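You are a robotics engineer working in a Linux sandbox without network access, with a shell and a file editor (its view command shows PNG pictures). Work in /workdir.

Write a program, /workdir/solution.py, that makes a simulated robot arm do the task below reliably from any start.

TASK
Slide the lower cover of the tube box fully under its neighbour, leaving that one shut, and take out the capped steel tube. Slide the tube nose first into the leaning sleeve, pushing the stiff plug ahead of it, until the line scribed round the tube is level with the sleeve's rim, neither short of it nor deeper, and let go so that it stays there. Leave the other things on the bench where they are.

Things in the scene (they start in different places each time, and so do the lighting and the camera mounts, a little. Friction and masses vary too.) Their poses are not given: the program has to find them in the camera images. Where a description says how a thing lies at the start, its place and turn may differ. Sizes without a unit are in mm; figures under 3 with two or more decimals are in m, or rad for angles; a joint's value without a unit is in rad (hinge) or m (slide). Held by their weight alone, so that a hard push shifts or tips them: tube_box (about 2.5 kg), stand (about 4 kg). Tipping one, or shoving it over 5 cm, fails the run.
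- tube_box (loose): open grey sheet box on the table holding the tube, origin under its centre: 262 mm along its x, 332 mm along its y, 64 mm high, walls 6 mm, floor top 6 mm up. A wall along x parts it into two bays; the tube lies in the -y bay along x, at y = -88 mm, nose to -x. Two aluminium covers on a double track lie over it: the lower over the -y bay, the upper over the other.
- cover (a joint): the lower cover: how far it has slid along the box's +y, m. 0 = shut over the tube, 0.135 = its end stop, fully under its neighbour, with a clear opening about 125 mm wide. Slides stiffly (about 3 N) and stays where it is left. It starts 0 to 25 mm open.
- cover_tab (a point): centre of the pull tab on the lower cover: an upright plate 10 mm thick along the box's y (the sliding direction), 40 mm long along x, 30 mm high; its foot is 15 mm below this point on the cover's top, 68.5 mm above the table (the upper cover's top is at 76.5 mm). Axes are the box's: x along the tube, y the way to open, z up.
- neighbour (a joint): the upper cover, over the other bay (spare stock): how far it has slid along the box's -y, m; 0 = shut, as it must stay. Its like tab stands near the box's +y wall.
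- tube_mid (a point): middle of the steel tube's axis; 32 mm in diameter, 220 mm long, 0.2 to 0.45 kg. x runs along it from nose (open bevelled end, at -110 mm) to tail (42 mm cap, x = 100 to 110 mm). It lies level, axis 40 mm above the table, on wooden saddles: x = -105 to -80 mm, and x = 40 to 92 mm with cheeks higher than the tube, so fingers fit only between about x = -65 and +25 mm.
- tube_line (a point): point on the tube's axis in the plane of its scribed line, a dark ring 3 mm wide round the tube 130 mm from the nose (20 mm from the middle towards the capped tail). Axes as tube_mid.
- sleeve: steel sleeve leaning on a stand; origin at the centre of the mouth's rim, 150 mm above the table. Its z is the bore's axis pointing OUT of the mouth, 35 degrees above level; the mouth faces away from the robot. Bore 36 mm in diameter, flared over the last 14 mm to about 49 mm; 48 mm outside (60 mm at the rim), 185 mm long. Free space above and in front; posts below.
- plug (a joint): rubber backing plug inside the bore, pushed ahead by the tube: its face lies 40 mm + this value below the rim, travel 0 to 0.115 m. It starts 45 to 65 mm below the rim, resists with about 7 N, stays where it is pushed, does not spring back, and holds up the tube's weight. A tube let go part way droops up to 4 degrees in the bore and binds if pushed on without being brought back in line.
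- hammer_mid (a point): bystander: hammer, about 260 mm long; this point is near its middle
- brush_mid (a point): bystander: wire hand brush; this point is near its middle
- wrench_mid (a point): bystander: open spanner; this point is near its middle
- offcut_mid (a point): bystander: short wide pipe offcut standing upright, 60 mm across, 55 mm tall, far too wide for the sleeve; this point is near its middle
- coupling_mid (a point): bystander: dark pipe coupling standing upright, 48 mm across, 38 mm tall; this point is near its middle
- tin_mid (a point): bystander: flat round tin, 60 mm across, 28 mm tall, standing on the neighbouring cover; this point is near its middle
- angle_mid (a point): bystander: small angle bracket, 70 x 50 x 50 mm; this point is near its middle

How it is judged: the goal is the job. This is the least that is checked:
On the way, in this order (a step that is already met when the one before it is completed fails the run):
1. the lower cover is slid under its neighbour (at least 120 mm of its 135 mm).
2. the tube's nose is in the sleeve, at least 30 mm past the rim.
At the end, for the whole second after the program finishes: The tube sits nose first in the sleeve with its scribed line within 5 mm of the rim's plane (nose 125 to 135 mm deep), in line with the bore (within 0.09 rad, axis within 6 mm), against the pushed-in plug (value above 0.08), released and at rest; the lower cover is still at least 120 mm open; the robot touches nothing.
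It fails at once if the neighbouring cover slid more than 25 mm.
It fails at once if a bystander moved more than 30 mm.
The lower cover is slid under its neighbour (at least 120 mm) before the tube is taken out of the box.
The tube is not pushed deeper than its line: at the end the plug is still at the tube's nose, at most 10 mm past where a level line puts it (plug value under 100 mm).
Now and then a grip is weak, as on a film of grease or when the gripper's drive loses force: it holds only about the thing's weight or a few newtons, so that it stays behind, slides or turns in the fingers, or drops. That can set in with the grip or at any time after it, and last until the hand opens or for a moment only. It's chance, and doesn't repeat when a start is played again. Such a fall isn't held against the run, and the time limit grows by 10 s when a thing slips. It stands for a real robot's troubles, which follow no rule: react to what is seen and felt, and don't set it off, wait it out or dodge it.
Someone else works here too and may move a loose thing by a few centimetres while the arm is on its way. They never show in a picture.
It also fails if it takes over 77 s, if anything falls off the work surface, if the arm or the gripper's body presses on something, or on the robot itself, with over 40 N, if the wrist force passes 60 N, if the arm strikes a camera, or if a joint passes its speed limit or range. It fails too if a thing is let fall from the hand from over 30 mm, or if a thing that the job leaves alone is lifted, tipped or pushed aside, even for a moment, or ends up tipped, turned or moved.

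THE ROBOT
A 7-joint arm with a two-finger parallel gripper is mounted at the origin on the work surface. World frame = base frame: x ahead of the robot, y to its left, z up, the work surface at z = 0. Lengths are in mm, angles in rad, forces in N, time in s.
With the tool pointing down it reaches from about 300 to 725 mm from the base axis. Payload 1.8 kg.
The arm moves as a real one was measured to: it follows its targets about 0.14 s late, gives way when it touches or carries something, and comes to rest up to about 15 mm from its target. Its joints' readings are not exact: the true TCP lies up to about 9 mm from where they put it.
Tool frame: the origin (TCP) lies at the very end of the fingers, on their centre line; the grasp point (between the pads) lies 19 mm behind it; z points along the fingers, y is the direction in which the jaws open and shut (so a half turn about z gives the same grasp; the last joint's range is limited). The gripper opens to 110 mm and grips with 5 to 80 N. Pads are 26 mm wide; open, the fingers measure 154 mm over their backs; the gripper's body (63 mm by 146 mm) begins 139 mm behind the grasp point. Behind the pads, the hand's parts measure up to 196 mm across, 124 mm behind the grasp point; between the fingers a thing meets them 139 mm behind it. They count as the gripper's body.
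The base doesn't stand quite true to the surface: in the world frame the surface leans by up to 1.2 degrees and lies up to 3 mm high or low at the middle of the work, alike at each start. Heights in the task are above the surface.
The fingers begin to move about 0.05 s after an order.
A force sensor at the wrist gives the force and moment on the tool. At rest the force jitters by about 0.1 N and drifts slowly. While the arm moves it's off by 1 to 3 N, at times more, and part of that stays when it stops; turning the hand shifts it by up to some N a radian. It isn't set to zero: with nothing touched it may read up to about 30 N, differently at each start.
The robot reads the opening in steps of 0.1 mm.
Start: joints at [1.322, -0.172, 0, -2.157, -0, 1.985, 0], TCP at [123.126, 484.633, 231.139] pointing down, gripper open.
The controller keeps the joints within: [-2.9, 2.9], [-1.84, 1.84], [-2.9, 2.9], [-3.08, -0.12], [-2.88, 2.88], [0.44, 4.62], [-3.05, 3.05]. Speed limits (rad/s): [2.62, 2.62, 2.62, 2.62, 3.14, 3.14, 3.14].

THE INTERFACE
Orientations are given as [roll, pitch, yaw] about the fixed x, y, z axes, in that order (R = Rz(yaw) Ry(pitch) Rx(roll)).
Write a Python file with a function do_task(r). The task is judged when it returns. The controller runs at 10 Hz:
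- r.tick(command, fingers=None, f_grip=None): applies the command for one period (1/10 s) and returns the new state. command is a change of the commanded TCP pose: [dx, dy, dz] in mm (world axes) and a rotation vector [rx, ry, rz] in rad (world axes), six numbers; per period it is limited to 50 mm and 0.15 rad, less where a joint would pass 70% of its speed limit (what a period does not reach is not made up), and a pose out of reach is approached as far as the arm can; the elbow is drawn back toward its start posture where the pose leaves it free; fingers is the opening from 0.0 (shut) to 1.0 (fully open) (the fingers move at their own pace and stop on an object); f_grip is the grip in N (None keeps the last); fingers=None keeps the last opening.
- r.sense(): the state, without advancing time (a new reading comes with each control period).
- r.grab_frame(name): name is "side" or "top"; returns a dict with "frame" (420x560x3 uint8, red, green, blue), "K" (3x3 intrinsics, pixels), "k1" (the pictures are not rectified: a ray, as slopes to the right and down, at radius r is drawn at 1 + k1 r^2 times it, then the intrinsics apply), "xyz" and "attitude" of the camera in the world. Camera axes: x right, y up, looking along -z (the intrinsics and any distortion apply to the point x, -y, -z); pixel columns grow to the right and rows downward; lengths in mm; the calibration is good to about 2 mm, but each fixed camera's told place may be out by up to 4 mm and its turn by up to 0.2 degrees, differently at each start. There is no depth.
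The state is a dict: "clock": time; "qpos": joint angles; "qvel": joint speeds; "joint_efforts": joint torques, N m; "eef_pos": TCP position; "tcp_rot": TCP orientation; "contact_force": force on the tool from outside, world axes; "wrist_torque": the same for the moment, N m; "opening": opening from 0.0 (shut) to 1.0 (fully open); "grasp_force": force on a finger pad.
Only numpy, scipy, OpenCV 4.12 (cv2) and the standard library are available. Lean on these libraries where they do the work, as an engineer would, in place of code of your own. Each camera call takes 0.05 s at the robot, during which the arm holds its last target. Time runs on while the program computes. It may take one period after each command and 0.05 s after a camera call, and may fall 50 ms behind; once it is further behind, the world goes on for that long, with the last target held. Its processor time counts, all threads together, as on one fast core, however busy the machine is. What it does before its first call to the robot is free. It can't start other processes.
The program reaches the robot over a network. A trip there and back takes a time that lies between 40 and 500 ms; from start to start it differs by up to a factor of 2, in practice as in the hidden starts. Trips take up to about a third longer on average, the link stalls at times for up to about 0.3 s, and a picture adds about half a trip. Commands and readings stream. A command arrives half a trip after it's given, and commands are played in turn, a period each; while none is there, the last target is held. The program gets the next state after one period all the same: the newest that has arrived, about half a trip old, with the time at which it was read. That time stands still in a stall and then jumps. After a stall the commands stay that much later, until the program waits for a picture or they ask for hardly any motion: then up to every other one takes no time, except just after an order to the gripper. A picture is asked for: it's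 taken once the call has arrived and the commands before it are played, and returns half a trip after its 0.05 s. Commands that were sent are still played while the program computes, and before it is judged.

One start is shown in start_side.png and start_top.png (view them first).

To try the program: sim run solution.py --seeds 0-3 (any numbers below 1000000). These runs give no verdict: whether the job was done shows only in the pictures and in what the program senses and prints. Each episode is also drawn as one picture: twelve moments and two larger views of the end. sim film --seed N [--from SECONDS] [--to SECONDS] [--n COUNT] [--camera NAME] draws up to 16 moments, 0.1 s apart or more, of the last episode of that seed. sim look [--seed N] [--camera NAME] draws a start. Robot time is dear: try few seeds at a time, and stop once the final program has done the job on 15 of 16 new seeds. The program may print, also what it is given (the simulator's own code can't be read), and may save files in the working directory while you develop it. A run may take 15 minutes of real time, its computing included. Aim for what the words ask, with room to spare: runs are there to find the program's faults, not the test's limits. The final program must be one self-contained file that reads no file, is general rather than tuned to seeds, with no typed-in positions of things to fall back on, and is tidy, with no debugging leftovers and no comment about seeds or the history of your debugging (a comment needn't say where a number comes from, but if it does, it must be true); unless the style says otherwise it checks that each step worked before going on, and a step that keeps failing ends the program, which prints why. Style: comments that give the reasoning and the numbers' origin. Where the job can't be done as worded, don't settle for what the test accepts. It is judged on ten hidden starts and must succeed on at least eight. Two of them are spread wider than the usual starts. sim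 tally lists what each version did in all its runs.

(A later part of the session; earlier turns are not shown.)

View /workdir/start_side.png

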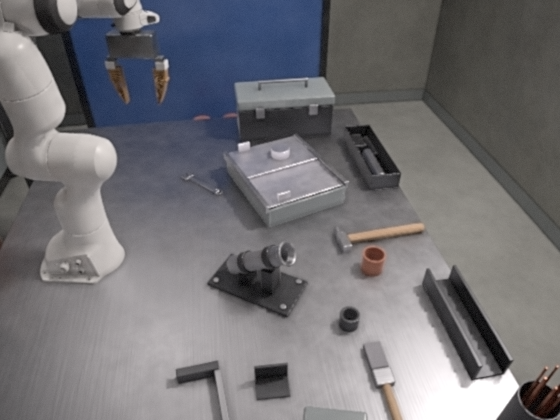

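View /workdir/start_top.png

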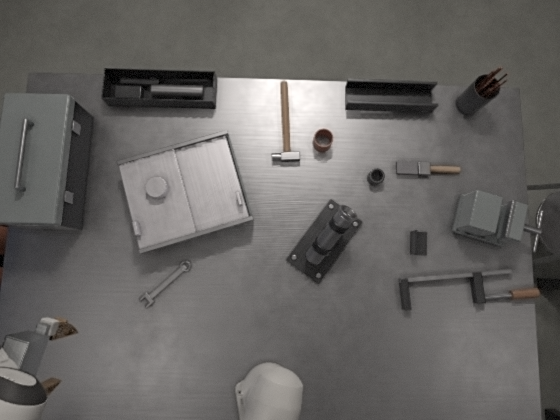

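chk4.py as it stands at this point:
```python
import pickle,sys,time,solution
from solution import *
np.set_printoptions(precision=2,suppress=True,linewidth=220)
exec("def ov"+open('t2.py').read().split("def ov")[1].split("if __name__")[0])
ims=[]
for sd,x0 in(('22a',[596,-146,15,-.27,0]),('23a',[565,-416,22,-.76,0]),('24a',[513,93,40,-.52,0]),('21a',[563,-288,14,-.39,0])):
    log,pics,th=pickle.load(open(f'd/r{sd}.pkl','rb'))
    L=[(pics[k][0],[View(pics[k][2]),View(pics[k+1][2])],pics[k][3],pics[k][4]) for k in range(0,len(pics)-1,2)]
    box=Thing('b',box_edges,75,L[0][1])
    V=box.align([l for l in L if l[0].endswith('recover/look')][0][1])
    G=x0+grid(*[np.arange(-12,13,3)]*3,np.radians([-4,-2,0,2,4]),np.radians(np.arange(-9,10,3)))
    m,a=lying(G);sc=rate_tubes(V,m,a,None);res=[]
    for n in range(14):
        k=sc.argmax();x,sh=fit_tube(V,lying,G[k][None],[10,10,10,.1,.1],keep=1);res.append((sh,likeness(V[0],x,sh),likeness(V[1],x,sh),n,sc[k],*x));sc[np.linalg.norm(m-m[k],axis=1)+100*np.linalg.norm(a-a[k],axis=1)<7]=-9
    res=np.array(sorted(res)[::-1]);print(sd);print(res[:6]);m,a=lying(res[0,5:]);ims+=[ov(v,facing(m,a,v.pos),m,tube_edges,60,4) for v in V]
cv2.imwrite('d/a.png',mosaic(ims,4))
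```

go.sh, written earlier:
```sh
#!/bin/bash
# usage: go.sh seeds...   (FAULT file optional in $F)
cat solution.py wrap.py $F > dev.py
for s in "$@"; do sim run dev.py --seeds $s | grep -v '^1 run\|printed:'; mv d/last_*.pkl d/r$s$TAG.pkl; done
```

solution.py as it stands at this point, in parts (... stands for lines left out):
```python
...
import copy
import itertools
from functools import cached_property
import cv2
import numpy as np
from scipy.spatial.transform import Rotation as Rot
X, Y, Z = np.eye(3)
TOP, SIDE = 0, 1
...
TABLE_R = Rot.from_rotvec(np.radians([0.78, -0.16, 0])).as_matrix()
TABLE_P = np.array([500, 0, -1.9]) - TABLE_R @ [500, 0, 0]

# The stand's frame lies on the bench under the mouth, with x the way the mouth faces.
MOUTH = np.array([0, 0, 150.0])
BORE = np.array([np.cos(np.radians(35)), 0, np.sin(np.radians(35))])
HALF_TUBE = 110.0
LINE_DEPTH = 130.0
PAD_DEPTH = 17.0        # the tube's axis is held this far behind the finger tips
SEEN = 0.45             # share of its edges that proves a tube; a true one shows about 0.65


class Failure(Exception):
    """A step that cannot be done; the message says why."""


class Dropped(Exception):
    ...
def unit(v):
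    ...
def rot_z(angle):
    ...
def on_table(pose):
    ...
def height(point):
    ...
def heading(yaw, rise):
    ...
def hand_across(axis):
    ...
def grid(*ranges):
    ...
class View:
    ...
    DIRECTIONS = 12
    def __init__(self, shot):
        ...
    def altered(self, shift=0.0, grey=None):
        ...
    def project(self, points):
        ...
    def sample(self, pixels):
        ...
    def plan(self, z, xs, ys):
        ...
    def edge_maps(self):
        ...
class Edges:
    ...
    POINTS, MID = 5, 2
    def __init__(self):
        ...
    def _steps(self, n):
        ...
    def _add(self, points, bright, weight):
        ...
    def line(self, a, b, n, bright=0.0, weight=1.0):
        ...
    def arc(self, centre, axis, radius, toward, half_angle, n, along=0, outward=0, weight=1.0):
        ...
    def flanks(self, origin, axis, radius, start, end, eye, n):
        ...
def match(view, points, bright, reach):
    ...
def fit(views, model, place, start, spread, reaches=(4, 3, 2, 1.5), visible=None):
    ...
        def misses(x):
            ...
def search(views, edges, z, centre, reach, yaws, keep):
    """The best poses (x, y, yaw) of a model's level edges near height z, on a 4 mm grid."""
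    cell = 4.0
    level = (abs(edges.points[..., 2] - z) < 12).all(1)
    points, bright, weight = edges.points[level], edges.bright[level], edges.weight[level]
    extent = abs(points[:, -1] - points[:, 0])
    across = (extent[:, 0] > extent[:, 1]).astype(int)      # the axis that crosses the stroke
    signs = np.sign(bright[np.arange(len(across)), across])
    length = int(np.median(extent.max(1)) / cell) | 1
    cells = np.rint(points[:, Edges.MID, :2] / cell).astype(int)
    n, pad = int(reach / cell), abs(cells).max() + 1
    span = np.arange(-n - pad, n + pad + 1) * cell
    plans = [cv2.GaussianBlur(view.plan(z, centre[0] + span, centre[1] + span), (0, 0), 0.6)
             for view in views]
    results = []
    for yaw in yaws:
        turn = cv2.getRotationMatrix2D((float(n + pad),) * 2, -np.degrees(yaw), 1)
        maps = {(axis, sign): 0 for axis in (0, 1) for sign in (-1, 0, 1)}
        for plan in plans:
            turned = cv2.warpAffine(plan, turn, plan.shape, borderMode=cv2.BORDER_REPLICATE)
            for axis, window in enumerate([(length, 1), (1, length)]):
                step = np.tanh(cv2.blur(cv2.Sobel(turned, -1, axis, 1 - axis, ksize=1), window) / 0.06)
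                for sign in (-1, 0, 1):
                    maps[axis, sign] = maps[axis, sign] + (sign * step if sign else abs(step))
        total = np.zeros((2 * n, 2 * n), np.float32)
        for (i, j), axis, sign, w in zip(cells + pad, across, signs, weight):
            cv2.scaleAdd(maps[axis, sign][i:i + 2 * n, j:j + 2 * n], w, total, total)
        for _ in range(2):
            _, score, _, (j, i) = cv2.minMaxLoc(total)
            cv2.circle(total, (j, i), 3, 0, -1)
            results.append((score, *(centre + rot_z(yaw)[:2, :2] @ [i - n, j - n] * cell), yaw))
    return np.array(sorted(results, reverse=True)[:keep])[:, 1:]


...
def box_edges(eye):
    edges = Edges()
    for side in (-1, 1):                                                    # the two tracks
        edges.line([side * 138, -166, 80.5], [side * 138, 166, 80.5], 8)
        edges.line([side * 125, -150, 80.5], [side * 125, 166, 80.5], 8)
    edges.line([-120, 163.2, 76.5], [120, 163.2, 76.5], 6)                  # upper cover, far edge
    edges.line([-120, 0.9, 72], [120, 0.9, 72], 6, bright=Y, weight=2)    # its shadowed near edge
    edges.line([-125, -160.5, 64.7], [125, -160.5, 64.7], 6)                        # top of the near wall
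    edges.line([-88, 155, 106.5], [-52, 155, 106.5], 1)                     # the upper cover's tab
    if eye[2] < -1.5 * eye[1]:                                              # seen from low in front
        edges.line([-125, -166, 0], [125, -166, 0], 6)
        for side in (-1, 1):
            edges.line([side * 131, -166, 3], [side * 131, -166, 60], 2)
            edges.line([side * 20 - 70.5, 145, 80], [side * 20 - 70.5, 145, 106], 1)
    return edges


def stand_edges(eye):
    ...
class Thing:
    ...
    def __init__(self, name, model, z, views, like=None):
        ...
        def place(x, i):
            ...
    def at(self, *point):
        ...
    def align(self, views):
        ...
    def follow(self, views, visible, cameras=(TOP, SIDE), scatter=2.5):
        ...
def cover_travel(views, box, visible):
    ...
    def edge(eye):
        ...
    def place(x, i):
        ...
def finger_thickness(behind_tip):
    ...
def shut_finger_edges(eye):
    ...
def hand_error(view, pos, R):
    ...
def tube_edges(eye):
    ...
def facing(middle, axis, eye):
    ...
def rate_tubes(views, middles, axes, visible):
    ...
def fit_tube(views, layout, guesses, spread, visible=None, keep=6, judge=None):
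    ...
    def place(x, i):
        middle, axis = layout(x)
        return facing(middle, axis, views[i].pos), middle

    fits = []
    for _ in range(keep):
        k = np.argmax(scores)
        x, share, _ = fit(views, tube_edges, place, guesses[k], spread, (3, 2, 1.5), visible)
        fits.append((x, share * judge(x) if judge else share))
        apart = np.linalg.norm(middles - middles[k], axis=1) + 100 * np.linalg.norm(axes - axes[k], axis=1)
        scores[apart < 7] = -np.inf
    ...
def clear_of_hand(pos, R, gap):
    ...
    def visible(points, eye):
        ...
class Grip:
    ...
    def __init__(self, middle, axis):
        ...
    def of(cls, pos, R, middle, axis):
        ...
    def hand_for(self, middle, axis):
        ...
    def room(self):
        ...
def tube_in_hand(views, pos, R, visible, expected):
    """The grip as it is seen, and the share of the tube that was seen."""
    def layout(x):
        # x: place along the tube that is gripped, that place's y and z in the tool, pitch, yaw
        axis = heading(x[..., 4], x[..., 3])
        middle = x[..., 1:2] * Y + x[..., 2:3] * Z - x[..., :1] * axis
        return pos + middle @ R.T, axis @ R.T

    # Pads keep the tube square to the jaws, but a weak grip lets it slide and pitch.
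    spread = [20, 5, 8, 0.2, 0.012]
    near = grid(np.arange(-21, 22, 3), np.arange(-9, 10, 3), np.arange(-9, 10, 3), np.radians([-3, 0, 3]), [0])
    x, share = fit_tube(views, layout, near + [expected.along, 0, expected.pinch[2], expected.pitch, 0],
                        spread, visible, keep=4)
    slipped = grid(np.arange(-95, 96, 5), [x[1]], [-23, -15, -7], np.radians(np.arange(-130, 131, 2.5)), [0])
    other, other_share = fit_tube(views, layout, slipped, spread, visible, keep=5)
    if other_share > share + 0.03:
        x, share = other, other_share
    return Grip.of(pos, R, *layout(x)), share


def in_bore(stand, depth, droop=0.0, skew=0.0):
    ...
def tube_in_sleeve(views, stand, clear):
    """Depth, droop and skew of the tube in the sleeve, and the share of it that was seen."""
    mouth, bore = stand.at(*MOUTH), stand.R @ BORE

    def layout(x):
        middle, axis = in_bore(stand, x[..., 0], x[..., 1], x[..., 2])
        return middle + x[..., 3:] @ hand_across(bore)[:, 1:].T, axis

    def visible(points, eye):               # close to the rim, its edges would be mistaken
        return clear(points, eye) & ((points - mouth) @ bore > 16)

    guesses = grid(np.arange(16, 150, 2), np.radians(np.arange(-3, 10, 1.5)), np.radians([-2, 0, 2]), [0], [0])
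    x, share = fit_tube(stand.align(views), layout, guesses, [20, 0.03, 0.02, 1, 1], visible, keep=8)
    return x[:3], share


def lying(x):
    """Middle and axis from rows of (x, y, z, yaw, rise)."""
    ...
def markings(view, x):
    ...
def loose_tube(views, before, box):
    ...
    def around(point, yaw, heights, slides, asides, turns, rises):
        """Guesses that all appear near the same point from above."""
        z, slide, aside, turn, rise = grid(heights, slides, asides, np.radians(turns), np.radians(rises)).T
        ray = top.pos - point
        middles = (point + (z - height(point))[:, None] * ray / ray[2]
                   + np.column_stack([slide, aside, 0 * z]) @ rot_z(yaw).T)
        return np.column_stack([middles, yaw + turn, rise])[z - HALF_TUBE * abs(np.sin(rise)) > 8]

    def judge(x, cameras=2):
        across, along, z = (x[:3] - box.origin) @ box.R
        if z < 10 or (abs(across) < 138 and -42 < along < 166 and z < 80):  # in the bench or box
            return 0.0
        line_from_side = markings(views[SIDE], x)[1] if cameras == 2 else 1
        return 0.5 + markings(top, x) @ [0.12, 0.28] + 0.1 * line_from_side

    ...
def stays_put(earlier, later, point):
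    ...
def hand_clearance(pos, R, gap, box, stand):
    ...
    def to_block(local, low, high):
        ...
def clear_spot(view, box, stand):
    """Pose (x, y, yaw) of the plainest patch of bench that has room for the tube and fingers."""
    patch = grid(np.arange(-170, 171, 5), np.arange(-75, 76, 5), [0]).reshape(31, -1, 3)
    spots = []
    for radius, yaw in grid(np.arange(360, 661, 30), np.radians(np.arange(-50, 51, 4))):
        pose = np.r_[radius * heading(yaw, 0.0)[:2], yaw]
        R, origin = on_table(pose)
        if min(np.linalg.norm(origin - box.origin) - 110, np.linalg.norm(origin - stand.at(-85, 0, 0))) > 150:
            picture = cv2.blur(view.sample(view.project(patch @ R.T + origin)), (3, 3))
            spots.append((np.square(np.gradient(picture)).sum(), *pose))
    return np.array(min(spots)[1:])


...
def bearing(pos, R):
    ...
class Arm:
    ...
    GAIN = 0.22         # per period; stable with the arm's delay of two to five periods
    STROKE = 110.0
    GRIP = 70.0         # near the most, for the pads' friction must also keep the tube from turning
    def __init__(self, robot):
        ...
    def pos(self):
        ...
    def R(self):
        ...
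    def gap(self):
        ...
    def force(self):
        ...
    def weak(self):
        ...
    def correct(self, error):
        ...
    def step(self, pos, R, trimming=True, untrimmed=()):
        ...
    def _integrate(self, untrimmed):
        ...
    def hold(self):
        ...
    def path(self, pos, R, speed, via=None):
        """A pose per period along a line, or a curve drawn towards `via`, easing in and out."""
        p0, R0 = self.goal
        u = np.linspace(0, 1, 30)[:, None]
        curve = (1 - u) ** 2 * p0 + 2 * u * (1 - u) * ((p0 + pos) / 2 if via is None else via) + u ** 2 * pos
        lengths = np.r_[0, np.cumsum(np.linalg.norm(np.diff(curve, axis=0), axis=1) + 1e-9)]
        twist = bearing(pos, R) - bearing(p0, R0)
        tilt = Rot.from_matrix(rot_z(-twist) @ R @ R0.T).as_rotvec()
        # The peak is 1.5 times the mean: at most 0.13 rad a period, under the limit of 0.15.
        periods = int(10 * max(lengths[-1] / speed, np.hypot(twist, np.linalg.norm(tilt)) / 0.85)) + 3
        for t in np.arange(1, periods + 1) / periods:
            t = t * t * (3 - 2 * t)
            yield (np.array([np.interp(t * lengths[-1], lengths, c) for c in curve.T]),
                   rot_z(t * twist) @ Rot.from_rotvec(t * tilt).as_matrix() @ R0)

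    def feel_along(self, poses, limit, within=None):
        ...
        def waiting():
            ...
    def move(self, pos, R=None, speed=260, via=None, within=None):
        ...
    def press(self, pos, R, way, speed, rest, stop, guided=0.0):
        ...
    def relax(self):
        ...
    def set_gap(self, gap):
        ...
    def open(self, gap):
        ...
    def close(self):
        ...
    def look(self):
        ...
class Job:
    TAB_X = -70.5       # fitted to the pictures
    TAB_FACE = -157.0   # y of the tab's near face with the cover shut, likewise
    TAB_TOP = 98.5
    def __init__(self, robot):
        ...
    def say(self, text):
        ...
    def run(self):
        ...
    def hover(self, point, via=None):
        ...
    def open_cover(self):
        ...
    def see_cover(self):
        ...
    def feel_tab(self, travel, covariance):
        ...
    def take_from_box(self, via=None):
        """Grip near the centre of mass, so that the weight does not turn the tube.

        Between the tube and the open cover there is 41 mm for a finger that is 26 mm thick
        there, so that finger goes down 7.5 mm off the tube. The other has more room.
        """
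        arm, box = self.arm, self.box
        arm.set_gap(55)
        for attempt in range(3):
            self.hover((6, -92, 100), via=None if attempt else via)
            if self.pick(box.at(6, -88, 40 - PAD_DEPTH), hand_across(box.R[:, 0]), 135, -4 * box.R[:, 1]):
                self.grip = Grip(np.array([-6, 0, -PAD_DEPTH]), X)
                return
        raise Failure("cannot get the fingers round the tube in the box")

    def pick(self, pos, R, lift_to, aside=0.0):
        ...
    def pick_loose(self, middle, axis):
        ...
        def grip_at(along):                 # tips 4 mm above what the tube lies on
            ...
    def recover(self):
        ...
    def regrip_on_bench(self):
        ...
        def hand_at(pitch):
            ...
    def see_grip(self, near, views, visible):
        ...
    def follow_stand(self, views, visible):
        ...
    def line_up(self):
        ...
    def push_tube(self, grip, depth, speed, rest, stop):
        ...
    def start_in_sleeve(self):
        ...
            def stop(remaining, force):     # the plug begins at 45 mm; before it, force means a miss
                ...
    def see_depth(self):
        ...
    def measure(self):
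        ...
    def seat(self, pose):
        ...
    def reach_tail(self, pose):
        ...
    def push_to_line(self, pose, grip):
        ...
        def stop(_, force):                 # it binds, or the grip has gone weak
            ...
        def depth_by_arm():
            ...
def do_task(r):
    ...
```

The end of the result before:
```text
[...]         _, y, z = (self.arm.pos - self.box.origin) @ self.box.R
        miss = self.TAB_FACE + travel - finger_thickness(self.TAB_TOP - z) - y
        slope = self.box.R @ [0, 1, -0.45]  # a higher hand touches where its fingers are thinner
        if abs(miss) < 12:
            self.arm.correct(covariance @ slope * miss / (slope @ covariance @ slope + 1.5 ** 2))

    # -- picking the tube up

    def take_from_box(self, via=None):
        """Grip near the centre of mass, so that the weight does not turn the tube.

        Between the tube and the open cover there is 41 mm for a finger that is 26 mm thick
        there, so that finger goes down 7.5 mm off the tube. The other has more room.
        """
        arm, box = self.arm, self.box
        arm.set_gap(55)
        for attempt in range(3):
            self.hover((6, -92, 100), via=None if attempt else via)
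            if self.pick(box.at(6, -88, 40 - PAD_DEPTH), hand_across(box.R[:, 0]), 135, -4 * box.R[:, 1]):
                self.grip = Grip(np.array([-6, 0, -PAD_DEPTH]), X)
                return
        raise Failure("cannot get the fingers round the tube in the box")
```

```bash
cd /workdir && sed -n 1000,1270p solution.py; awk 'length>105{print FILENAME": "FNR": "length}' solution.py; python3 -m pyflakes solution.py; cat ed.py go.sh fA3.py fB.py; cat wrap.py; sim tally
```

```text

    def pick(self, pos, R, lift_to, aside=0.0):
        """Come down open, grip and lift. If that fails, go back up open and return False."""
        arm = self.arm
        above, gap = arm.goal[0], arm.fingers * arm.STROKE
        arm.feel_along(arm.path(pos + aside, R, 65), 5, within=4)
        if (pos - arm.pos) @ R[:, 2] < 7:   # deep enough, even if the tips touch the bench
            arm.set_gap(46)                 # centre first, or the jaws drag the tube and the box
            arm.feel_along(arm.path(pos, R, 40), 4, within=2.5)
            if arm.close():
                arm.move(arm.goal[0] + (lift_to - height(pos)) * Z, speed=150)
                self.say("tube lifted")
                return True
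        self.say("no grip on the tube; again")
        arm.open(gap)
        arm.move(above, speed=100)
        return False

    def pick_loose(self, middle, axis):
        """Pick the tube up from wherever it lies."""
        arm = self.arm
        reach = np.hypot(*middle[:2])
        if not 260 < reach < 880:
            raise Failure("the tube lies out of reach")
        # Beyond the reach of an upright hand, lean it outwards; the wrist is 350 mm behind the tips.
        outward = unit(middle * [1, 1, 0])
        down = hand_across(axis)[:, 2] + max(reach - 730, 0) / 350 * outward
        jaws = unit(np.cross(down, axis))
        R = np.column_stack([np.cross(jaws, unit(down)), jaws, unit(down)])
        # The last joint stops short of half a turn; the closing jaws make up the difference.
        turn = bearing(middle, R) - np.arctan2(middle[1], middle[0])
        R = rot_z(np.clip(turn, -2.8, 2.8) - turn) @ R
        gap = 56 + 50 * max(abs(turn) - 2.8, 0)
        arm.set_gap(gap)

        def grip_at(along):                 # tips 4 mm above what the tube lies on
            return middle + along * axis + 12 * R[:, 2]

        # Prefer a place clear of box and stand, then one near the centre of mass. Other
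        # neighbours are found by touch, and then the next place is tried.
        room = {along: hand_clearance(grip_at(along), R, gap, self.box, self.stand)
                for along in (-15, 6, 30, 55, 78)}
        places = sorted((along for along in room if room[along] > -8),
                        key=lambda along: abs(along - 8) / 20 - min(room[along], 10))
        if not places:
            raise Failure("the tube lies where the fingers do not fit round it")
        for along in places[:3]:
            above = grip_at(along) - 100 * R[:, 2]
            if np.linalg.norm(above - arm.pos) > 120:
                arm.move(above + 130 * Z, R, via=(arm.pos + above) / 2 + 160 * Z)
            if (arm.feel_along(arm.path(above, R, 150), 8, within=4)
                    and self.pick(grip_at(along), R, 215)):     # lifted higher than the sleeve
                self.grip = Grip(np.array([-along, 0, -12.0]), unit(axis @ R * [1, 0, 1]))
                return
        raise Dropped

    def recover(self):
        """Get the arm out of the pictures and find the tube. Returns its pose if in the sleeve."""
        arm = self.arm
        arm.relax()
        arm.set_gap(62)
        arm.move(arm.pos - 40 * arm.R[:, 2], speed=150)
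        arm.move(*self.lookout, speed=290, via=(arm.pos + self.lookout[0]) / 2 + 220 * Z)
        for _ in range(5):
            views, visible = arm.look()
            self.box.follow(views, visible)
            self.stand.follow(views, visible)
            pose, share = tube_in_sleeve(views, self.stand, visible)
            x, score = loose_tube(self.stand.align(views), self.first_views[TOP], self.box)
            if share > max(SEEN, score):
                return pose
            if score > 0.35 and stays_put(views[TOP], arm.look()[0][TOP], x[:3]):
                self.say(f"tube found at {x[:3].round()}")
                if np.linalg.norm((x[:3] - self.box.at(0, -88, 40)) @ self.box.R * [0.5, 1, 1]) < 6:
                    return self.take_from_box(via=self.box.at(0, -88, 260))
                return self.pick_loose(*lying(x))
        raise Failure("cannot find the tube at rest anywhere")

    def regrip_on_bench(self):
        """Lay a tube that has slid or turned too far on the bench, and take it anew."""
        arm = self.arm
        self.say("the tube has slipped in the fingers; laying it down")
        frame, spot = on_table(clear_spot(self.first_views[TOP], self.box, self.stand))
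        R, (ahead, _, up) = hand_across(frame[:, 0]), frame.T
        arm.move(arm.pos + 70 * up)         # it may hang 200 mm below the fingers
        arm.move(spot + 250 * up, R, via=spot + 430 * up, within=5)
        grip = self.see_grip(self.box, *arm.look())
        # Stand the lower end on the bench, then swing the fingers down about that end.
        end = -HALF_TUBE if grip.pitch < 0 else HALF_TUBE

        def hand_at(pitch):
            axis = R @ heading(0.0, pitch)
            pinch = spot + end * ahead + (1 + 18 * abs(np.cos(pitch))) * up + (grip.along - end) * axis
            return pinch - R @ grip.pinch, R

        arm.feel_along(arm.path(*hand_at(grip.pitch), 90), 8, within=4)
        arm.grip_force = 8.0                # light enough for the tube to turn between the pads
        periods = int(abs(grip.pitch * (grip.along - end)) / 10) + 2
        arm.feel_along(map(hand_at, np.linspace(grip.pitch, 0, periods)), 18, within=4)
        arm.relax()
        arm.open(58)                        # the open fingers keep it from rolling away
        self.grip = Grip(grip.pinch - grip.along * X, X)
        grip = self.see_grip(self.box, *arm.look())
        middle, axis = arm.pos + arm.R @ grip.middle, arm.R @ grip.axis
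        pos = middle + 6 * axis + (4 - height(middle)) * up
        arm.move(arm.pos + ((pos - arm.pos) @ ahead) * ahead + 6 * up, speed=120)
        if not self.pick(pos, R, 215):
            raise Dropped
        self.grip = Grip(np.array([-6, 0, -14.0]), X)

    # -- the sleeve

    def see_grip(self, near, views, visible):
        arm = self.arm
        for _ in range(2):
            grip, share = tube_in_hand(near.align(views), arm.pos, arm.R, visible, self.grip)
            if share > SEEN:
                return grip
            views, visible = arm.look()     # it may have been swinging
        raise Failure("cannot make out the tube in the hand")

    def follow_stand(self, views, visible):
        """Only the side camera sees the stand while the arm leans over it."""
        moved = self.stand.follow(views, visible, cameras=[SIDE], scatter=1.2)
        if moved > 2.5:
            self.say(f"the stand has moved by {moved:.0f} mm")
        return moved

    def line_up(self):
        """Bring the nose in front of the mouth, until two looks agree on how the tube is held."""
        arm, stand = self.arm, self.stand
        pos, R = self.grip.hand_for(*in_bore(stand, -55))
        arm.move(pos, R, via=pos + stand.R @ [40, 0, 130], within=6)
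        for looks in range(7):
            views, visible = arm.look()
            moved = self.follow_stand(views, visible)
            old, grip = self.grip, self.see_grip(stand, views, visible)
            self.grip = grip
            if abs(grip.pitch) > np.radians(28) or grip.room() < 55:
                return False
            change = np.linalg.norm(grip.nose - old.nose)
            if looks and change < 4 and moved < 5:
                self.grip = Grip((grip.middle + old.middle) / 2, unit(grip.axis + old.axis))
                return True
            if change > 20 or moved > 15:   # a long way to go: keep well in front of the rim
                arm.move(*self.grip.hand_for(*in_bore(stand, -65)), speed=100)
            arm.move(*self.grip.hand_for(*in_bore(stand, -28)), speed=50, within=4)
        return False

    def push_tube(self, grip, depth, speed, rest, stop):
        """Push the tube to a depth, riding on the floor of the bore.

        The plug's 7 N is close to what slides the stand. A tube that rubs the roof of the bore
        adds to that and lifts the stand; one that rests on the floor holds the stand down.
        """
        way = -self.stand.R @ BORE
        up = -hand_across(-way)[:, 2]
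        pos, R = grip.hand_for(*in_bore(self.stand, depth, 0.01))
        return self.arm.press(pos - 1.5 * up, R, way, speed, rest + 1.5 * up, stop, guided=depth - 20)

    def start_in_sleeve(self):
        """Insert as far as the first grip allows and let go. Returns the tube's pose in the bore."""
        arm, stand = self.arm, self.stand
        for _ in range(4):
            if not self.line_up():
                self.regrip_on_bench()
                continue
            grip, way = self.grip, -stand.R @ BORE
            depth = min(grip.room(), 92)

            def stop(remaining, force):     # the plug begins at 45 mm; before it, force means a miss
                return force > (7 if depth - remaining < 35 else 15)

            self.push_tube(grip, depth, 30, arm.force, stop)
            pose, share = self.see_depth()
            if share > SEEN and pose[0] > 40:
                self.say(f"nose {pose[0]:.1f} mm deep")
                arm.relax()
                arm.open(62)
                # The joints' sideways error shows in the grip: the jaws hold the tube in the middle.
                arm.correct(arm.R @ [0, grip.pinch[1], np.clip(grip.pinch[2] + PAD_DEPTH, -4, 4)])
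                return np.array([pose[0], np.arctan(4.5 / (pose[0] - 14)), 0])  # drooping in its play
            self.say("the tube did not go in; backing out")
            arm.relax()
            nose = arm.pos + arm.R @ grip.nose
            arm.move(arm.pos - ((nose - stand.at(*MOUTH)) @ way + 55) * way, speed=70)
        raise Failure("the tube does not go into the sleeve")

    def see_depth(self):
        views, visible = self.arm.look()
        self.follow_stand(views, visible)
        return tube_in_sleeve(views, self.stand, visible)

    def measure(self):
        for _ in range(3):
            pose, share = self.see_depth()
            if share > SEEN:
                return pose
        self.arm.holding = False
        raise Dropped

    def seat(self, pose):
        """Take the tube by its tail and push it to the line; check with the hand clear of it."""
        arm = self.arm
        for _ in range(6):
            done, pose = self.push_to_line(*self.reach_tail(pose))
            arm.relax()
            arm.open(62)
            if not done:
                self.say(f"the push ended with the nose about {pose[0]:.0f} mm deep; gripping anew")
                continue
            arm.move(arm.pos - 75 * arm.R[:, 2], speed=130)
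            pose = self.measure()
            self.say(f"let go with the nose {pose[0]:.1f} mm deep")
            if pose[0] > LINE_DEPTH + 5:
                raise Failure("the tube is past its line, and the plug does not come back")
            if pose[0] > LINE_DEPTH - 3:
                return
        raise Failure("the tube does not reach its line")

    def reach_tail(self, pose):
        """Bring the open fingers round the tail. Returns the tube's pose and the grip to come."""
        arm, stand = self.arm, self.stand
        wanted = Grip(np.array([-70, 0, -PAD_DEPTH]), X)    # pads 17 mm off the cap, 37 off the line
        for _ in range(3):
            pos, R = wanted.hand_for(*in_bore(stand, *pose[:2]))
            if np.linalg.norm(pos - arm.pos) > 150:
                arm.move(pos - 75 * R[:, 2], R, via=pos + 300 * Z, within=4)
            arm.feel_along(arm.path(pos, R, 75), 9, within=4)
            pose = self.measure()
            grip = Grip.of(arm.pos, arm.R, *in_bore(stand, *pose))
            if np.linalg.norm(grip.middle - wanted.middle) < 9:
                # The closing jaws will centre the tube and turn it square.
                return pose, Grip(grip.middle * [1, 0, 1], unit(grip.axis * [1, 0, 1]))
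        raise Failure("cannot get the fingers round the tube's tail")

    def push_to_line(self, pose, grip):
        """One grip and push. Returns whether it got to the line, and the tube's pose as known."""
        arm, stand = self.arm, self.stand
        rest = arm.force

        def stop(_, force):                 # it binds, or the grip has gone weak
            return force > 15 or arm.weak

        def depth_by_arm():
            return (stand.at(*MOUTH) - arm.pos - arm.R @ grip.nose) @ stand.R @ BORE

        if not arm.close():
            return False, pose
        # Turn the drooping tube back in line, or it binds. The soft arm stays a few mm low,
        # which is wanted: under the plug's load it rises by about as much.
        arm.feel_along(arm.path(*grip.hand_for(*in_bore(stand, pose[0], 0.01)), 40), 12)
        # The plug does not come back, so stop short and measure again before the last 7 mm.
        error = 0.0
        if pose[0] < LINE_DEPTH - 9:
            pushed = self.push_tube(grip, LINE_DEPTH - 7, 24, rest, stop)
            pose = self.measure()
            error = pose[0] - depth_by_arm()
            if not pushed or error < -5:    # the latter: the fingers have slid along the tube
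                return False, pose
        # Where camera and arm differ a little, lean to the one that says deeper.
        return self.push_tube(grip, LINE_DEPTH + 0.5 - max(error, error / 2), 15, rest, stop), pose


def do_task(r):
    try:
        Job(r).run()
    except Failure as failure:
        print(f"Stopped: {failure}")
solution.py: 279: 106
solution.py: 485: 107
solution.py: 539: 111
solution.py: 542: 109
solution.py: 572: 111
solution.py: 610: 107
solution.py: 674: 110
solution.py: 781: 109
solution.py: 996: 106
s=open('solution.py').read()
def rep(a,b):
    global s
    assert s.count(a)==1,(s.count(a),a); s=s.replace(a,b)
def save(): open('solution.py','w').write(s)
#!/bin/bash
# usage: go.sh seeds...   (FAULT file optional in $F)
cat solution.py wrap.py $F > dev.py
for s in "$@"; do sim run dev.py --seeds $s | grep -v "^1 run\|printed:\|drawn"; mv d/last_*.pkl d/r$s$TAG.pkl; done
def FAULT(s,w,a,fi,fg):   # let go for a moment, N periods into the carry
    if 'line_up' in w:
        s.n=getattr(s,'n',0)+1
        if NN<=s.n<NN+3: return .36,fg
    return fi,fg
NN=3
def FAULT(s,w,a,fi,fg):   # no grip while pushing the plug for the first time
    if w.startswith('start_in_sleeve/push_tube'):
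        s.n=getattr(s,'n',0)+1
        if 26<=s.n<70: return .305,fg
    return fi,fg


import pickle as _pk, sys as _sys, os as _os
_task=do_task
FAULT=None
class _Rec:
    def __init__(s,r): s.r=r;s.log=[];s.pics=[];s.t0=None
    def where(s):
        f=_sys._getframe(2);n=[];job=None
        while f:
            if isinstance(f.f_locals.get('self'),Job): n.append(f.f_code.co_name);job=f.f_locals['self']
            elif not n and f.f_code.co_name in('press','relax','close','look'): n.append(f.f_code.co_name)
            f=f.f_back
        s.job=job or getattr(s,'job',None)
        return '/'.join(n[::-1][1:])
    def sense(s): return s.r.sense()
    def tick(s,c,fi=None,fg=None):
        w=s.where();a=s.job.arm
        if FAULT: fi,fg=FAULT(s,w,a,fi,fg)
        st=s.r.tick(c,fi,fg);s.log.append((w,a.goal[0]-a.bias,a.goal[1],st,a.trim.copy(),a.bias.copy()));return st
    def grab_frame(s,n):
        w=s.where();f=s.r.grab_frame(n);s.pics.append((w,n,f,s.r.sense(),s.job.arm.bias.copy()));return f
def do_task(r):
    q=_Rec(r)
    try: _task(q)
    finally:
        j=q.job;print('bias',j.arm.bias.round(1))
        _pk.dump((q.log,q.pics,{k:(t.pose,t.shifts) for k in('box','stand') if (t:=getattr(j,k,None))}),open('/workdir/d/last_%.3f.pkl'%q.pics[0][2]['xyz'][0],'wb'))
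versions 1-5: 27 runs
version 6, dev.py: 6 runs, on seeds 0,4-5,7-9; peak wrist force 8 N, highest fall 1 mm, largest shift of a thing to be left alone 1 mm
version 7, dev.py: 2 runs, on seeds 20-21; peak wrist force 18 N, highest fall 145 mm, largest shift of a thing to be left alone 33 mm
version 8, dev.py: 2 runs, on seeds 22-23; peak wrist force 21 N, highest fall 148 mm, largest shift of a thing to be left alone 41 mm
version 9, dev.py: 1 runs, on seeds 24; peak wrist force 10 N, highest fall 44 mm, largest shift of a thing to be left alone 2 mm
version 10, dev.py: 1 runs, on seeds 25; peak wrist force 8 N, highest fall 6 mm, largest shift of a thing to be left alone 0 mm
version 11, dev.py: 1 runs, on seeds 26; peak wrist force 22 N, highest fall 21 mm, largest shift of a thing to be left alone 3 mm
version 12, dev.py: 1 runs, on seeds 22; peak wrist force 9 N, highest fall 123 mm, largest shift of a thing to be left alone 0 mm
version 13, dev.py: 2 runs, on seeds 27-28; peak wrist force 12 N, highest fall 144 mm, largest shift of a thing to be left alone 2 mm
version 14, dev.py: 1 runs, on seeds 27; peak wrist force 10 N, highest fall 139 mm, largest shift of a thing to be left alone 1 mm
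version 15, dev.py: 1 runs, on seeds 29; peak wrist force 11 N, highest fall 1 mm, largest shift of a thing to be left alone 0 mm
version 16, dev.py: 3 runs, on seeds 10-12; peak wrist force 12 N, highest fall 0 mm, largest shift of a thing to be left alone 0 mm
version 17, dev.py: 6 runs, on seeds 12-17; peak wrist force 8 N, highest fall 1 mm, largest shift of a thing to be left alone 0 mm
The program as it stands hasn't run.
```

```bash
cd /workdir && python3 - <<'E'
exec(open('ed.py').read())
rep('''SEEN = 0.45 ''','''SLIGHT_DROOP = 0.01     # the tube is pushed with its tail this low, so that it rests on the bore's floor
SEEN = 0.45 ''')
rep("grip.hand_for(*in_bore(self.stand, depth, 0.01))","grip.hand_for(*in_bore(self.stand, depth, SLIGHT_DROOP))")
rep("in_bore(stand, pose[0], 0.01)), 40), 12)","in_bore(stand, pose[0], SLIGHT_DROOP)), 40), 12)")
rep("# the tube is pushed with its tail this low, so that it rests on the bore's floor","# tilt at which the tube is pushed, so that it rests on the bore's floor")
rep('''        across, along, z = (x[:3] - box.origin) @ box.R
        if z < 10 or (abs(across) < 138 and -42 < along < 166 and z < 80):  # in the bench or box
''','''        bx, by, z = (x[:3] - box.origin) @ box.R
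        if z < 10 or (abs(bx) < 138 and -42 < by < 166 and z < 80):     # in the bench or box
''')
rep('''                step = np.tanh(cv2.blur(cv2.Sobel(turned, -1, axis, 1 - axis, ksize=1), window) / 0.06)
''','''                slope = cv2.Sobel(turned, -1, axis, 1 - axis, ksize=1)
                step = np.tanh(cv2.blur(slope, window) / 0.06)
''')
rep("6, bright=Y, weight=2)    # its shadowed","6, bright=Y, weight=2)      # its shadowed")
rep("[125, -160.5, 64.7], 6)                        # top","[125, -160.5, 64.7], 6)                # top")
rep('''        apart = np.linalg.norm(middles - middles[k], axis=1) + 100 * np.linalg.norm(axes - axes[k], axis=1)
''','''        apart = (np.linalg.norm(middles - middles[k], axis=1)
                 + 100 * np.linalg.norm(axes - axes[k], axis=1))
''')
rep('''    near = grid(np.arange(-21, 22, 3), np.arange(-9, 10, 3), np.arange(-9, 10, 3), np.radians([-3, 0, 3]), [0])
''','''    offsets = np.arange(-9, 10, 3)
    near = grid(np.arange(-21, 22, 3), offsets, offsets, np.radians([-3, 0, 3]), [0])
''')
rep('''    slipped = grid(np.arange(-95, 96, 5), [x[1]], [-23, -15, -7], np.radians(np.arange(-130, 131, 2.5)), [0])
''','''    pitches = np.radians(np.arange(-130, 131, 2.5))
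    slipped = grid(np.arange(-95, 96, 5), [x[1]], [-23, -15, -7], pitches, [0])
''')
rep('''    guesses = grid(np.arange(16, 150, 2), np.radians(np.arange(-3, 10, 1.5)), np.radians([-2, 0, 2]), [0], [0])
''','''    droops, skews = np.radians(np.arange(-3, 10, 1.5)), np.radians([-2, 0, 2])
    guesses = grid(np.arange(16, 150, 2), droops, skews, [0], [0])
''')
rep('''        z, slide, aside, turn, rise = grid(heights, slides, asides, np.radians(turns), np.radians(rises)).T
''','''        z, slide, aside, turn, rise = grid(heights, slides, asides, turns, rises).T
        turn, rise = np.radians([turn, rise])
''')
rep('''        if min(np.linalg.norm(origin - box.origin) - 110, np.linalg.norm(origin - stand.at(-85, 0, 0))) > 150:
''','''        to_box, to_stand = np.linalg.norm(origin - [box.origin, stand.at(-85, 0, 0)], axis=1)
        if to_box > 260 and to_stand > 150:
''')
rep('''        curve = (1 - u) ** 2 * p0 + 2 * u * (1 - u) * ((p0 + pos) / 2 if via is None else via) + u ** 2 * pos
''','''        via = (p0 + pos) / 2 if via is None else via
        curve = (1 - u) ** 2 * p0 + 2 * u * (1 - u) * via + u ** 2 * pos
''')
rep('''            if self.pick(box.at(6, -88, 40 - PAD_DEPTH), hand_across(box.R[:, 0]), 135, -4 * box.R[:, 1]):
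''','''            pos, R = box.at(6, -88, 40 - PAD_DEPTH), hand_across(box.R[:, 0])
            if self.pick(pos, R, lift_to=135, aside=-4 * box.R[:, 1]):
''')
save()
E
python3 -m pyflakes solution.py; awk 'length>105{print FNR": "length}' solution.py; ls d | head -80; cat chk.py
```

```text
a.png
b.png
c.png
e.png
e1.pkl
e2_1.pkl
e2_2.pkl
e2_6.pkl
m_side.png
m_top.png
poses.pkl
r0.pkl
r10.pkl
r11.pkl
r12.pkl
r13.pkl
r14.pkl
r15.pkl
r16.pkl
r17.pkl
r2.pkl
r20a.pkl
r21a.pkl
r22a.pkl
r23a.pkl
r24a.pkl
r25b.pkl
r26d.pkl
r27a.pkl
r28a.pkl
r29d.pkl
r3.pkl
r4.pkl
r5.pkl
r7.pkl
r8.pkl
r9.pkl
s0.pkl
s1.pkl
s10.pkl
s11.pkl
s12.pkl
s13.pkl
s14.pkl
s15.pkl
s16.pkl
s17.pkl
s18.pkl
s19.pkl
s2.pkl
s3.pkl
s4.pkl
s5.pkl
s6.pkl
s7.pkl
s8.pkl
s9.pkl
import pickle,sys
from solution import *
np.set_printoptions(precision=1,suppress=True,linewidth=220)
exec("def ov"+open('t2.py').read().split("def ov")[1].split("if __name__")[0])
ims=[]
for sd in sys.argv[1:]:
    log,pics,th=pickle.load(open(f'd/r{sd}.pkl','rb'))
    L=[(pics[k][0],[View(pics[k][2]),View(pics[k+1][2])],pics[k][3],pics[k][4]) for k in range(0,len(pics),2)]
    stand=Thing('s',stand_edges,9,L[0][1]);box=Thing('b',box_edges,75,L[0][1],stand);o=[];o2=[]
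    for w,V,st,b in L[1:]:
        R=Rot.from_euler('xyz',st['tcp_rot']).as_matrix();p=st['eef_pos']+b;vis=clear_of_hand(p,R,st['opening']*110)
        for t,out,ok in((box,o,'sleeve' not in w and 'seat' not in w or V is L[-1][1]),(stand,o2,'sleeve' in w or 'seat' in w)):
            if ok:
                x,sh,_=fit(t.align(V)[1:],t.model,lambda x,i:on_table(x),th['box' if t is box else 'stand'][0],[20,20,.2],(5,4,3,2,1.5),visible=vis)
                out.append('(%.1f %.1f %.1f|%.2f)'%(*((x[:2]-t.pose[:2])@rot_z(t.pose[2])[:2,:2]),np.degrees(x[2]-t.pose[2]),sh))
    print(sd,'box',*o);print(sd,'stand',*o2)
    stand.pose=th['stand'][0];stand.R,stand.origin=on_table(stand.pose)
    x,sh=tube_in_sleeve(V,stand,vis);v=stand.align(V)[1]
    def rim(eye):
        e=Edges();e.arc(MOUTH,BORE,16,eye-MOUTH,1.4,1);return e
    im=ov(v,stand.R,stand.origin,rim,26,9,ctr=stand.at(*(MOUTH+20*BORE)));P=rim((v.pos-stand.origin)@stand.R).points[0]@stand.R.T+stand.origin
    for q in (v.project(P)-v.project(stand.at(*(MOUTH+20*BORE))).round()+26)*9:cv2.circle(im,tuple(int(a) for a in q),2,(0,0,255),-1)
    cv2.putText(im,'%s %.1f %.1f %.2f'%(sd,x[0],np.degrees(x[1]),sh),(5,20),0,.7,(0,255,255),2);ims.append(im)
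cv2.imwrite('d/a.png',mosaic(ims,4))
```

```bash
cd /workdir && cat > chk4.py <<'E'
import pickle,sys
from solution import *
np.set_printoptions(precision=1,suppress=True,linewidth=220)
rng=np.random.default_rng(0)
for sd in sys.argv[1:]:
    log,pics,th=pickle.load(open(f'd/r{sd}.pkl','rb'))
    L=[(pics[k][0],[View(pics[k][2]),View(pics[k+1][2])],pics[k][3],pics[k][4]) for k in range(0,len(pics),2)]
    stand=Thing('s',stand_edges,9,L[0][1]);box=Thing('b',box_edges,75,L[0][1],stand);p0=box.pose.copy()
    for w,V,st,b in L[1:]:
        if 'hover' not in w: continue
        R=Rot.from_euler('xyz',st['tcp_rot']).as_matrix();vis=clear_of_hand(st['eef_pos']+b,R,st['opening']*110);o=[]
        for k in range(6):
            a=rng.uniform(0,7);box.pose=p0+np.r_[rng.uniform(15,60)*np.array([np.cos(a),np.sin(a)]),np.radians(rng.uniform(-15,15))]
            box.R,box.origin=on_table(box.pose);box.follow(V,vis);o.append(np.linalg.norm((box.pose-p0)*[1,1,120]))
        print(sd,w,np.array(o))
E
OMP_NUM_THREADS=1 python3 chk4.py 12 13 14 15 16 17 10 11
```

```bash
cd /workdir && cat > fA4.py <<'E'
def FAULT(s,w,a,fi,fg):   # lose the tube just as it is lifted off its saddles
    if w.startswith('take_from_box/pick') and a.holding and not getattr(s,'n',0): s.n=1
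    if 0<getattr(s,'n',0)<9:
        s.n+=1
        if s.n>3: return .36,fg
    return fi,fg
E
F=fA4.py TAG=a ./go.sh 30
```

```text
12 open_cover/hover/look [0.1 0.1 0.1 0.1 0.1 0.1]
12 take_from_box/hover/look [0.3 0.3 0.3 0.3 0.3 0.3]
13 open_cover/hover/look [0.3 0.3 0.3 0.3 0.3 0.3]
13 take_from_box/hover/look [0.5 0.5 0.5 0.5 0.5 0.5]
14 open_cover/hover/look [0.3 0.4 0.5 0.4 0.4 0.4]
14 take_from_box/hover/look [0.2 0.2 0.2 0.2 0.2 0.2]
15 open_cover/hover/look [0.3 0.2 0.8 0.8 3.4 0.2]
15 take_from_box/hover/look [12.2 12.2 12.2 12.2 12.2 12.2]
16 open_cover/hover/look [0.3 0.3 0.4 0.4 0.3 0.3]
16 take_from_box/hover/look [0.3 0.3 0.3 0.3 0.3 0.3]
17 open_cover/hover/look [0.5 0.5 0.4 0.4 0.4 0.5]
17 take_from_box/hover/look [2.3 0.2 0.9 0.2 0.1 0.1]
10 open_cover/hover/look [0.9 0.7 0.4 0.8 0.4 0.4]
10 take_from_box/hover/look [1.1 1.1 1.1 1.1 1.2 1.1]
11 open_cover/hover/look [0.5 0.5 0.5 0.5 0.5 0.4]
11 take_from_box/hover/look [0.5 0.5 0.7 0.5 0.5 0.5]
```

```text
seed 30: ran (56.64 s, 3.45 s of it while the program computed)
  peaks (forces smoothed over 0.04 s; joint_speed as a share of its limit): {'wrist_N': 8.8, 'joint_speed': 0.26}
     10.7 s  cover open by 134.5 mm
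     16.9 s  tube lifted
     17.0 s  the tube is not in the hand
     22.8 s  tube found at [549.  47.  17.]
     32.6 s  tube lifted
     44.6 s  nose 96.5 mm deep
     54.9 s  let go with the nose 131.7 mm deep
    bias [-7.6  0.7  4.4]
```

```bash
cd /workdir && OMP_NUM_THREADS=1 python3 chk.py 15 30a; ls -t *.png | head -3; sim film --seed 30 --from 14.5 --to 32 --n 16 --camera side
```

```text
15 box (-0.2 -0.3 -0.2|0.75) (0.6 -0.2 -0.0|0.74) (0.7 -0.5 0.0|0.73) (0.9 0.2 0.1|0.72) (0.9 0.1 -0.1|0.71)
15 stand (0.0 0.1 0.1|0.73) (-0.1 0.2 0.0|0.73) (-0.0 -0.1 0.0|0.77) (-0.0 -0.0 0.0|0.76) (-0.0 -0.0 -0.1|0.75) (0.1 -0.0 -0.1|0.73)
30a box (-0.4 0.3 0.2|0.73) (0.1 0.1 0.2|0.74) (0.1 -0.0 0.3|0.74) (0.1 0.2 0.2|0.76) (0.3 0.4 0.1|0.78) (0.3 0.6 0.1|0.77) (0.1 0.5 0.2|0.54)
30a stand (-0.1 0.3 -0.1|0.80) (-0.1 0.4 0.0|0.78) (-0.1 0.4 0.1|0.77) (-0.1 0.5 0.1|0.77) (-0.0 0.5 0.0|0.77) (-0.1 0.2 -0.0|0.77)
start_side.png
start_top.png
picture: /workdir/pics/part_3_30.png
```

View /workdir/pics/part_3_30.png

```bash
cd /workdir && cat > chk5.py <<'E'
import pickle,sys
from solution import *
np.set_printoptions(precision=1,suppress=True,linewidth=220)
for sd in sys.argv[1:]:
    log,pics,th=pickle.load(open(f'd/r{sd}.pkl','rb'))
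    L=[(pics[k][0],[View(pics[k][2]),View(pics[k+1][2])],pics[k][3],pics[k][4]) for k in range(0,len(pics),2)]
    stand=Thing('s',stand_edges,9,L[0][1]);box=Thing('b',box_edges,75,L[0][1],stand);p0=box.pose.copy()
    for w,V,st,b in L[1:]:
        if 'take_from_box/hover' not in w: continue
        R=Rot.from_euler('xyz',st['tcp_rot']).as_matrix();vis=clear_of_hand(st['eef_pos']+b,R,st['opening']*110);V=box.align(V)
        G=search(V,box.from_above,75,p0[:2]+[21,13],90,p0[2]+.03+np.radians(np.arange(-24,25,3)),keep=8)
        for g in [p0,*G]:
            x,sh,_=fit(V,box_edges,lambda x,i:on_table(x),g,[20,20,.2],visible=vis)
            f=lambda q:np.r_[(q-p0)[:2]@rot_z(p0[2])[:2,:2],np.degrees(q[2]-p0[2])]
            print(sd,f(g),f(x),round(sh,2))
        cv2.imwrite('d/a.png',np.hstack([np.exp(v.grey)-12 for v in V]))
E
OMP_NUM_THREADS=1 python3 chk5.py 17 15
```

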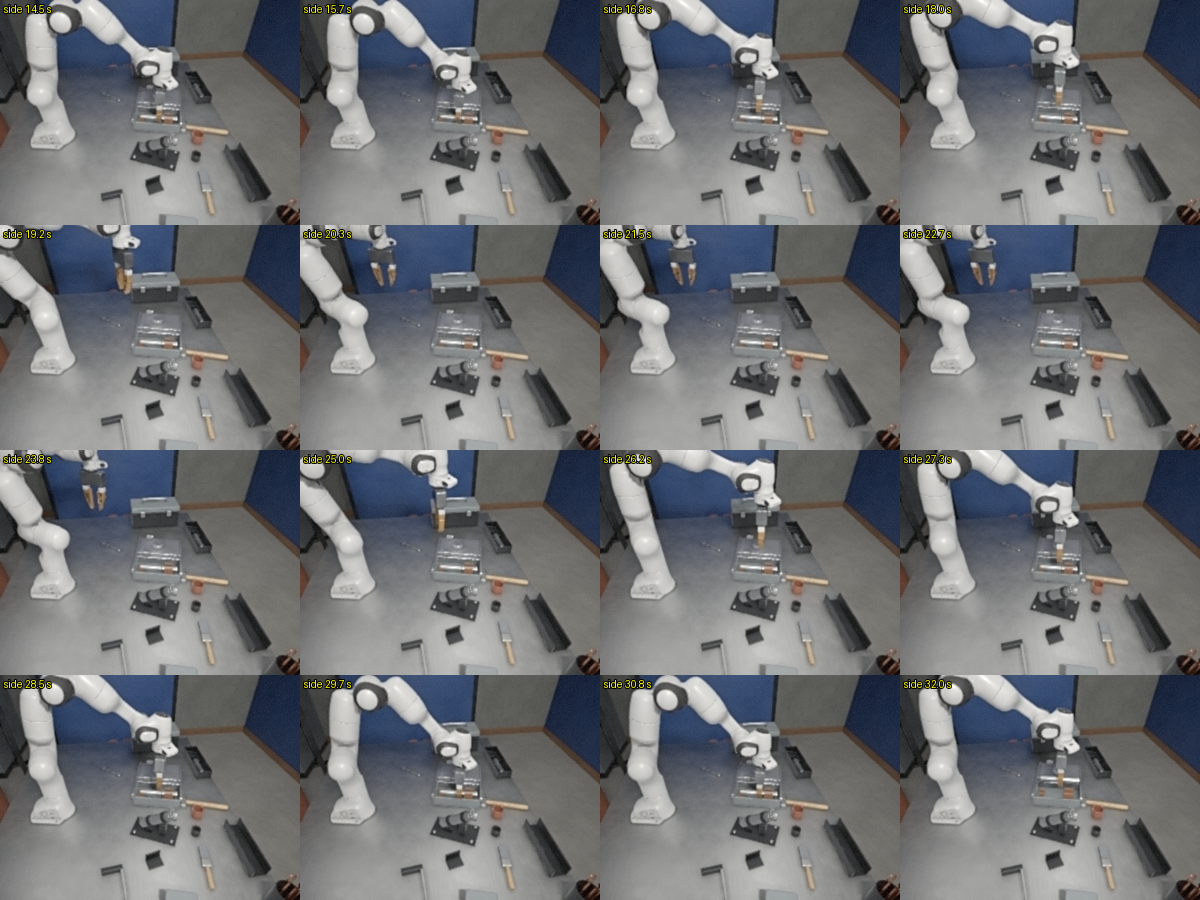

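```text
17 [0. 0. 0.] [0.  0.1 0. ] 0.64
17 [  4.1 -53.7   1.7] [  0.4 -47.1   0.6] 0.43
17 [-2.1 -0.6 -1.3] [-0.1  0.2 -0. ] 0.64
17 [ -3.2 -52.6  -1.3] [ -1.3 -48.9  -0.4] 0.4
17 [ -2.2 -47.5  -4.3] [ -1.6 -49.1  -0.8] 0.4
17 [ 1.1 -3.6 -4.3] [-0.5  0.2 -0.2] 0.64
17 [-9.5  1.9  1.7] [-3.   0.3  0.1] 0.62
17 [ -1.1 -47.3   4.7] [ -2.5 -44.7   1.5] 0.42
17 [ -8.7 -41.7  -7.3] [ -7.1 -42.4  -4. ] 0.36
15 [0. 0. 0.] [ 0.2 -0.1  0.2] 0.68
15 [-27.9   2.    4.7] [-26.5   0.4   1.7] 0.5
15 [-16.4  -4.8  -1.3] [-12.2   0.    0.3] 0.65
15 [-24.2   3.8   7.7] [-21.9   1.5   5.4] 0.41
15 [-32.    0.6   1.7] [-33.9  -0.3   0. ] 0.52
15 [-32.4  -4.4  -1.3] [-33.   -0.1  -0.2] 0.55
15 [-8.   1.4  1.7] [ 0.2 -0.1  0.2] 0.67
15 [-9.2 -7.3 -4.3] [-11.9  -0.2   0.2] 0.63
15 [-12.    3.4   4.7] [-7.5  1.   1.8] 0.47
[ WARN:0@1.724] global loadsave.cpp:1063 imwrite_ Unsupported depth image for selected encoder is fallbacked to CV_8U.
```

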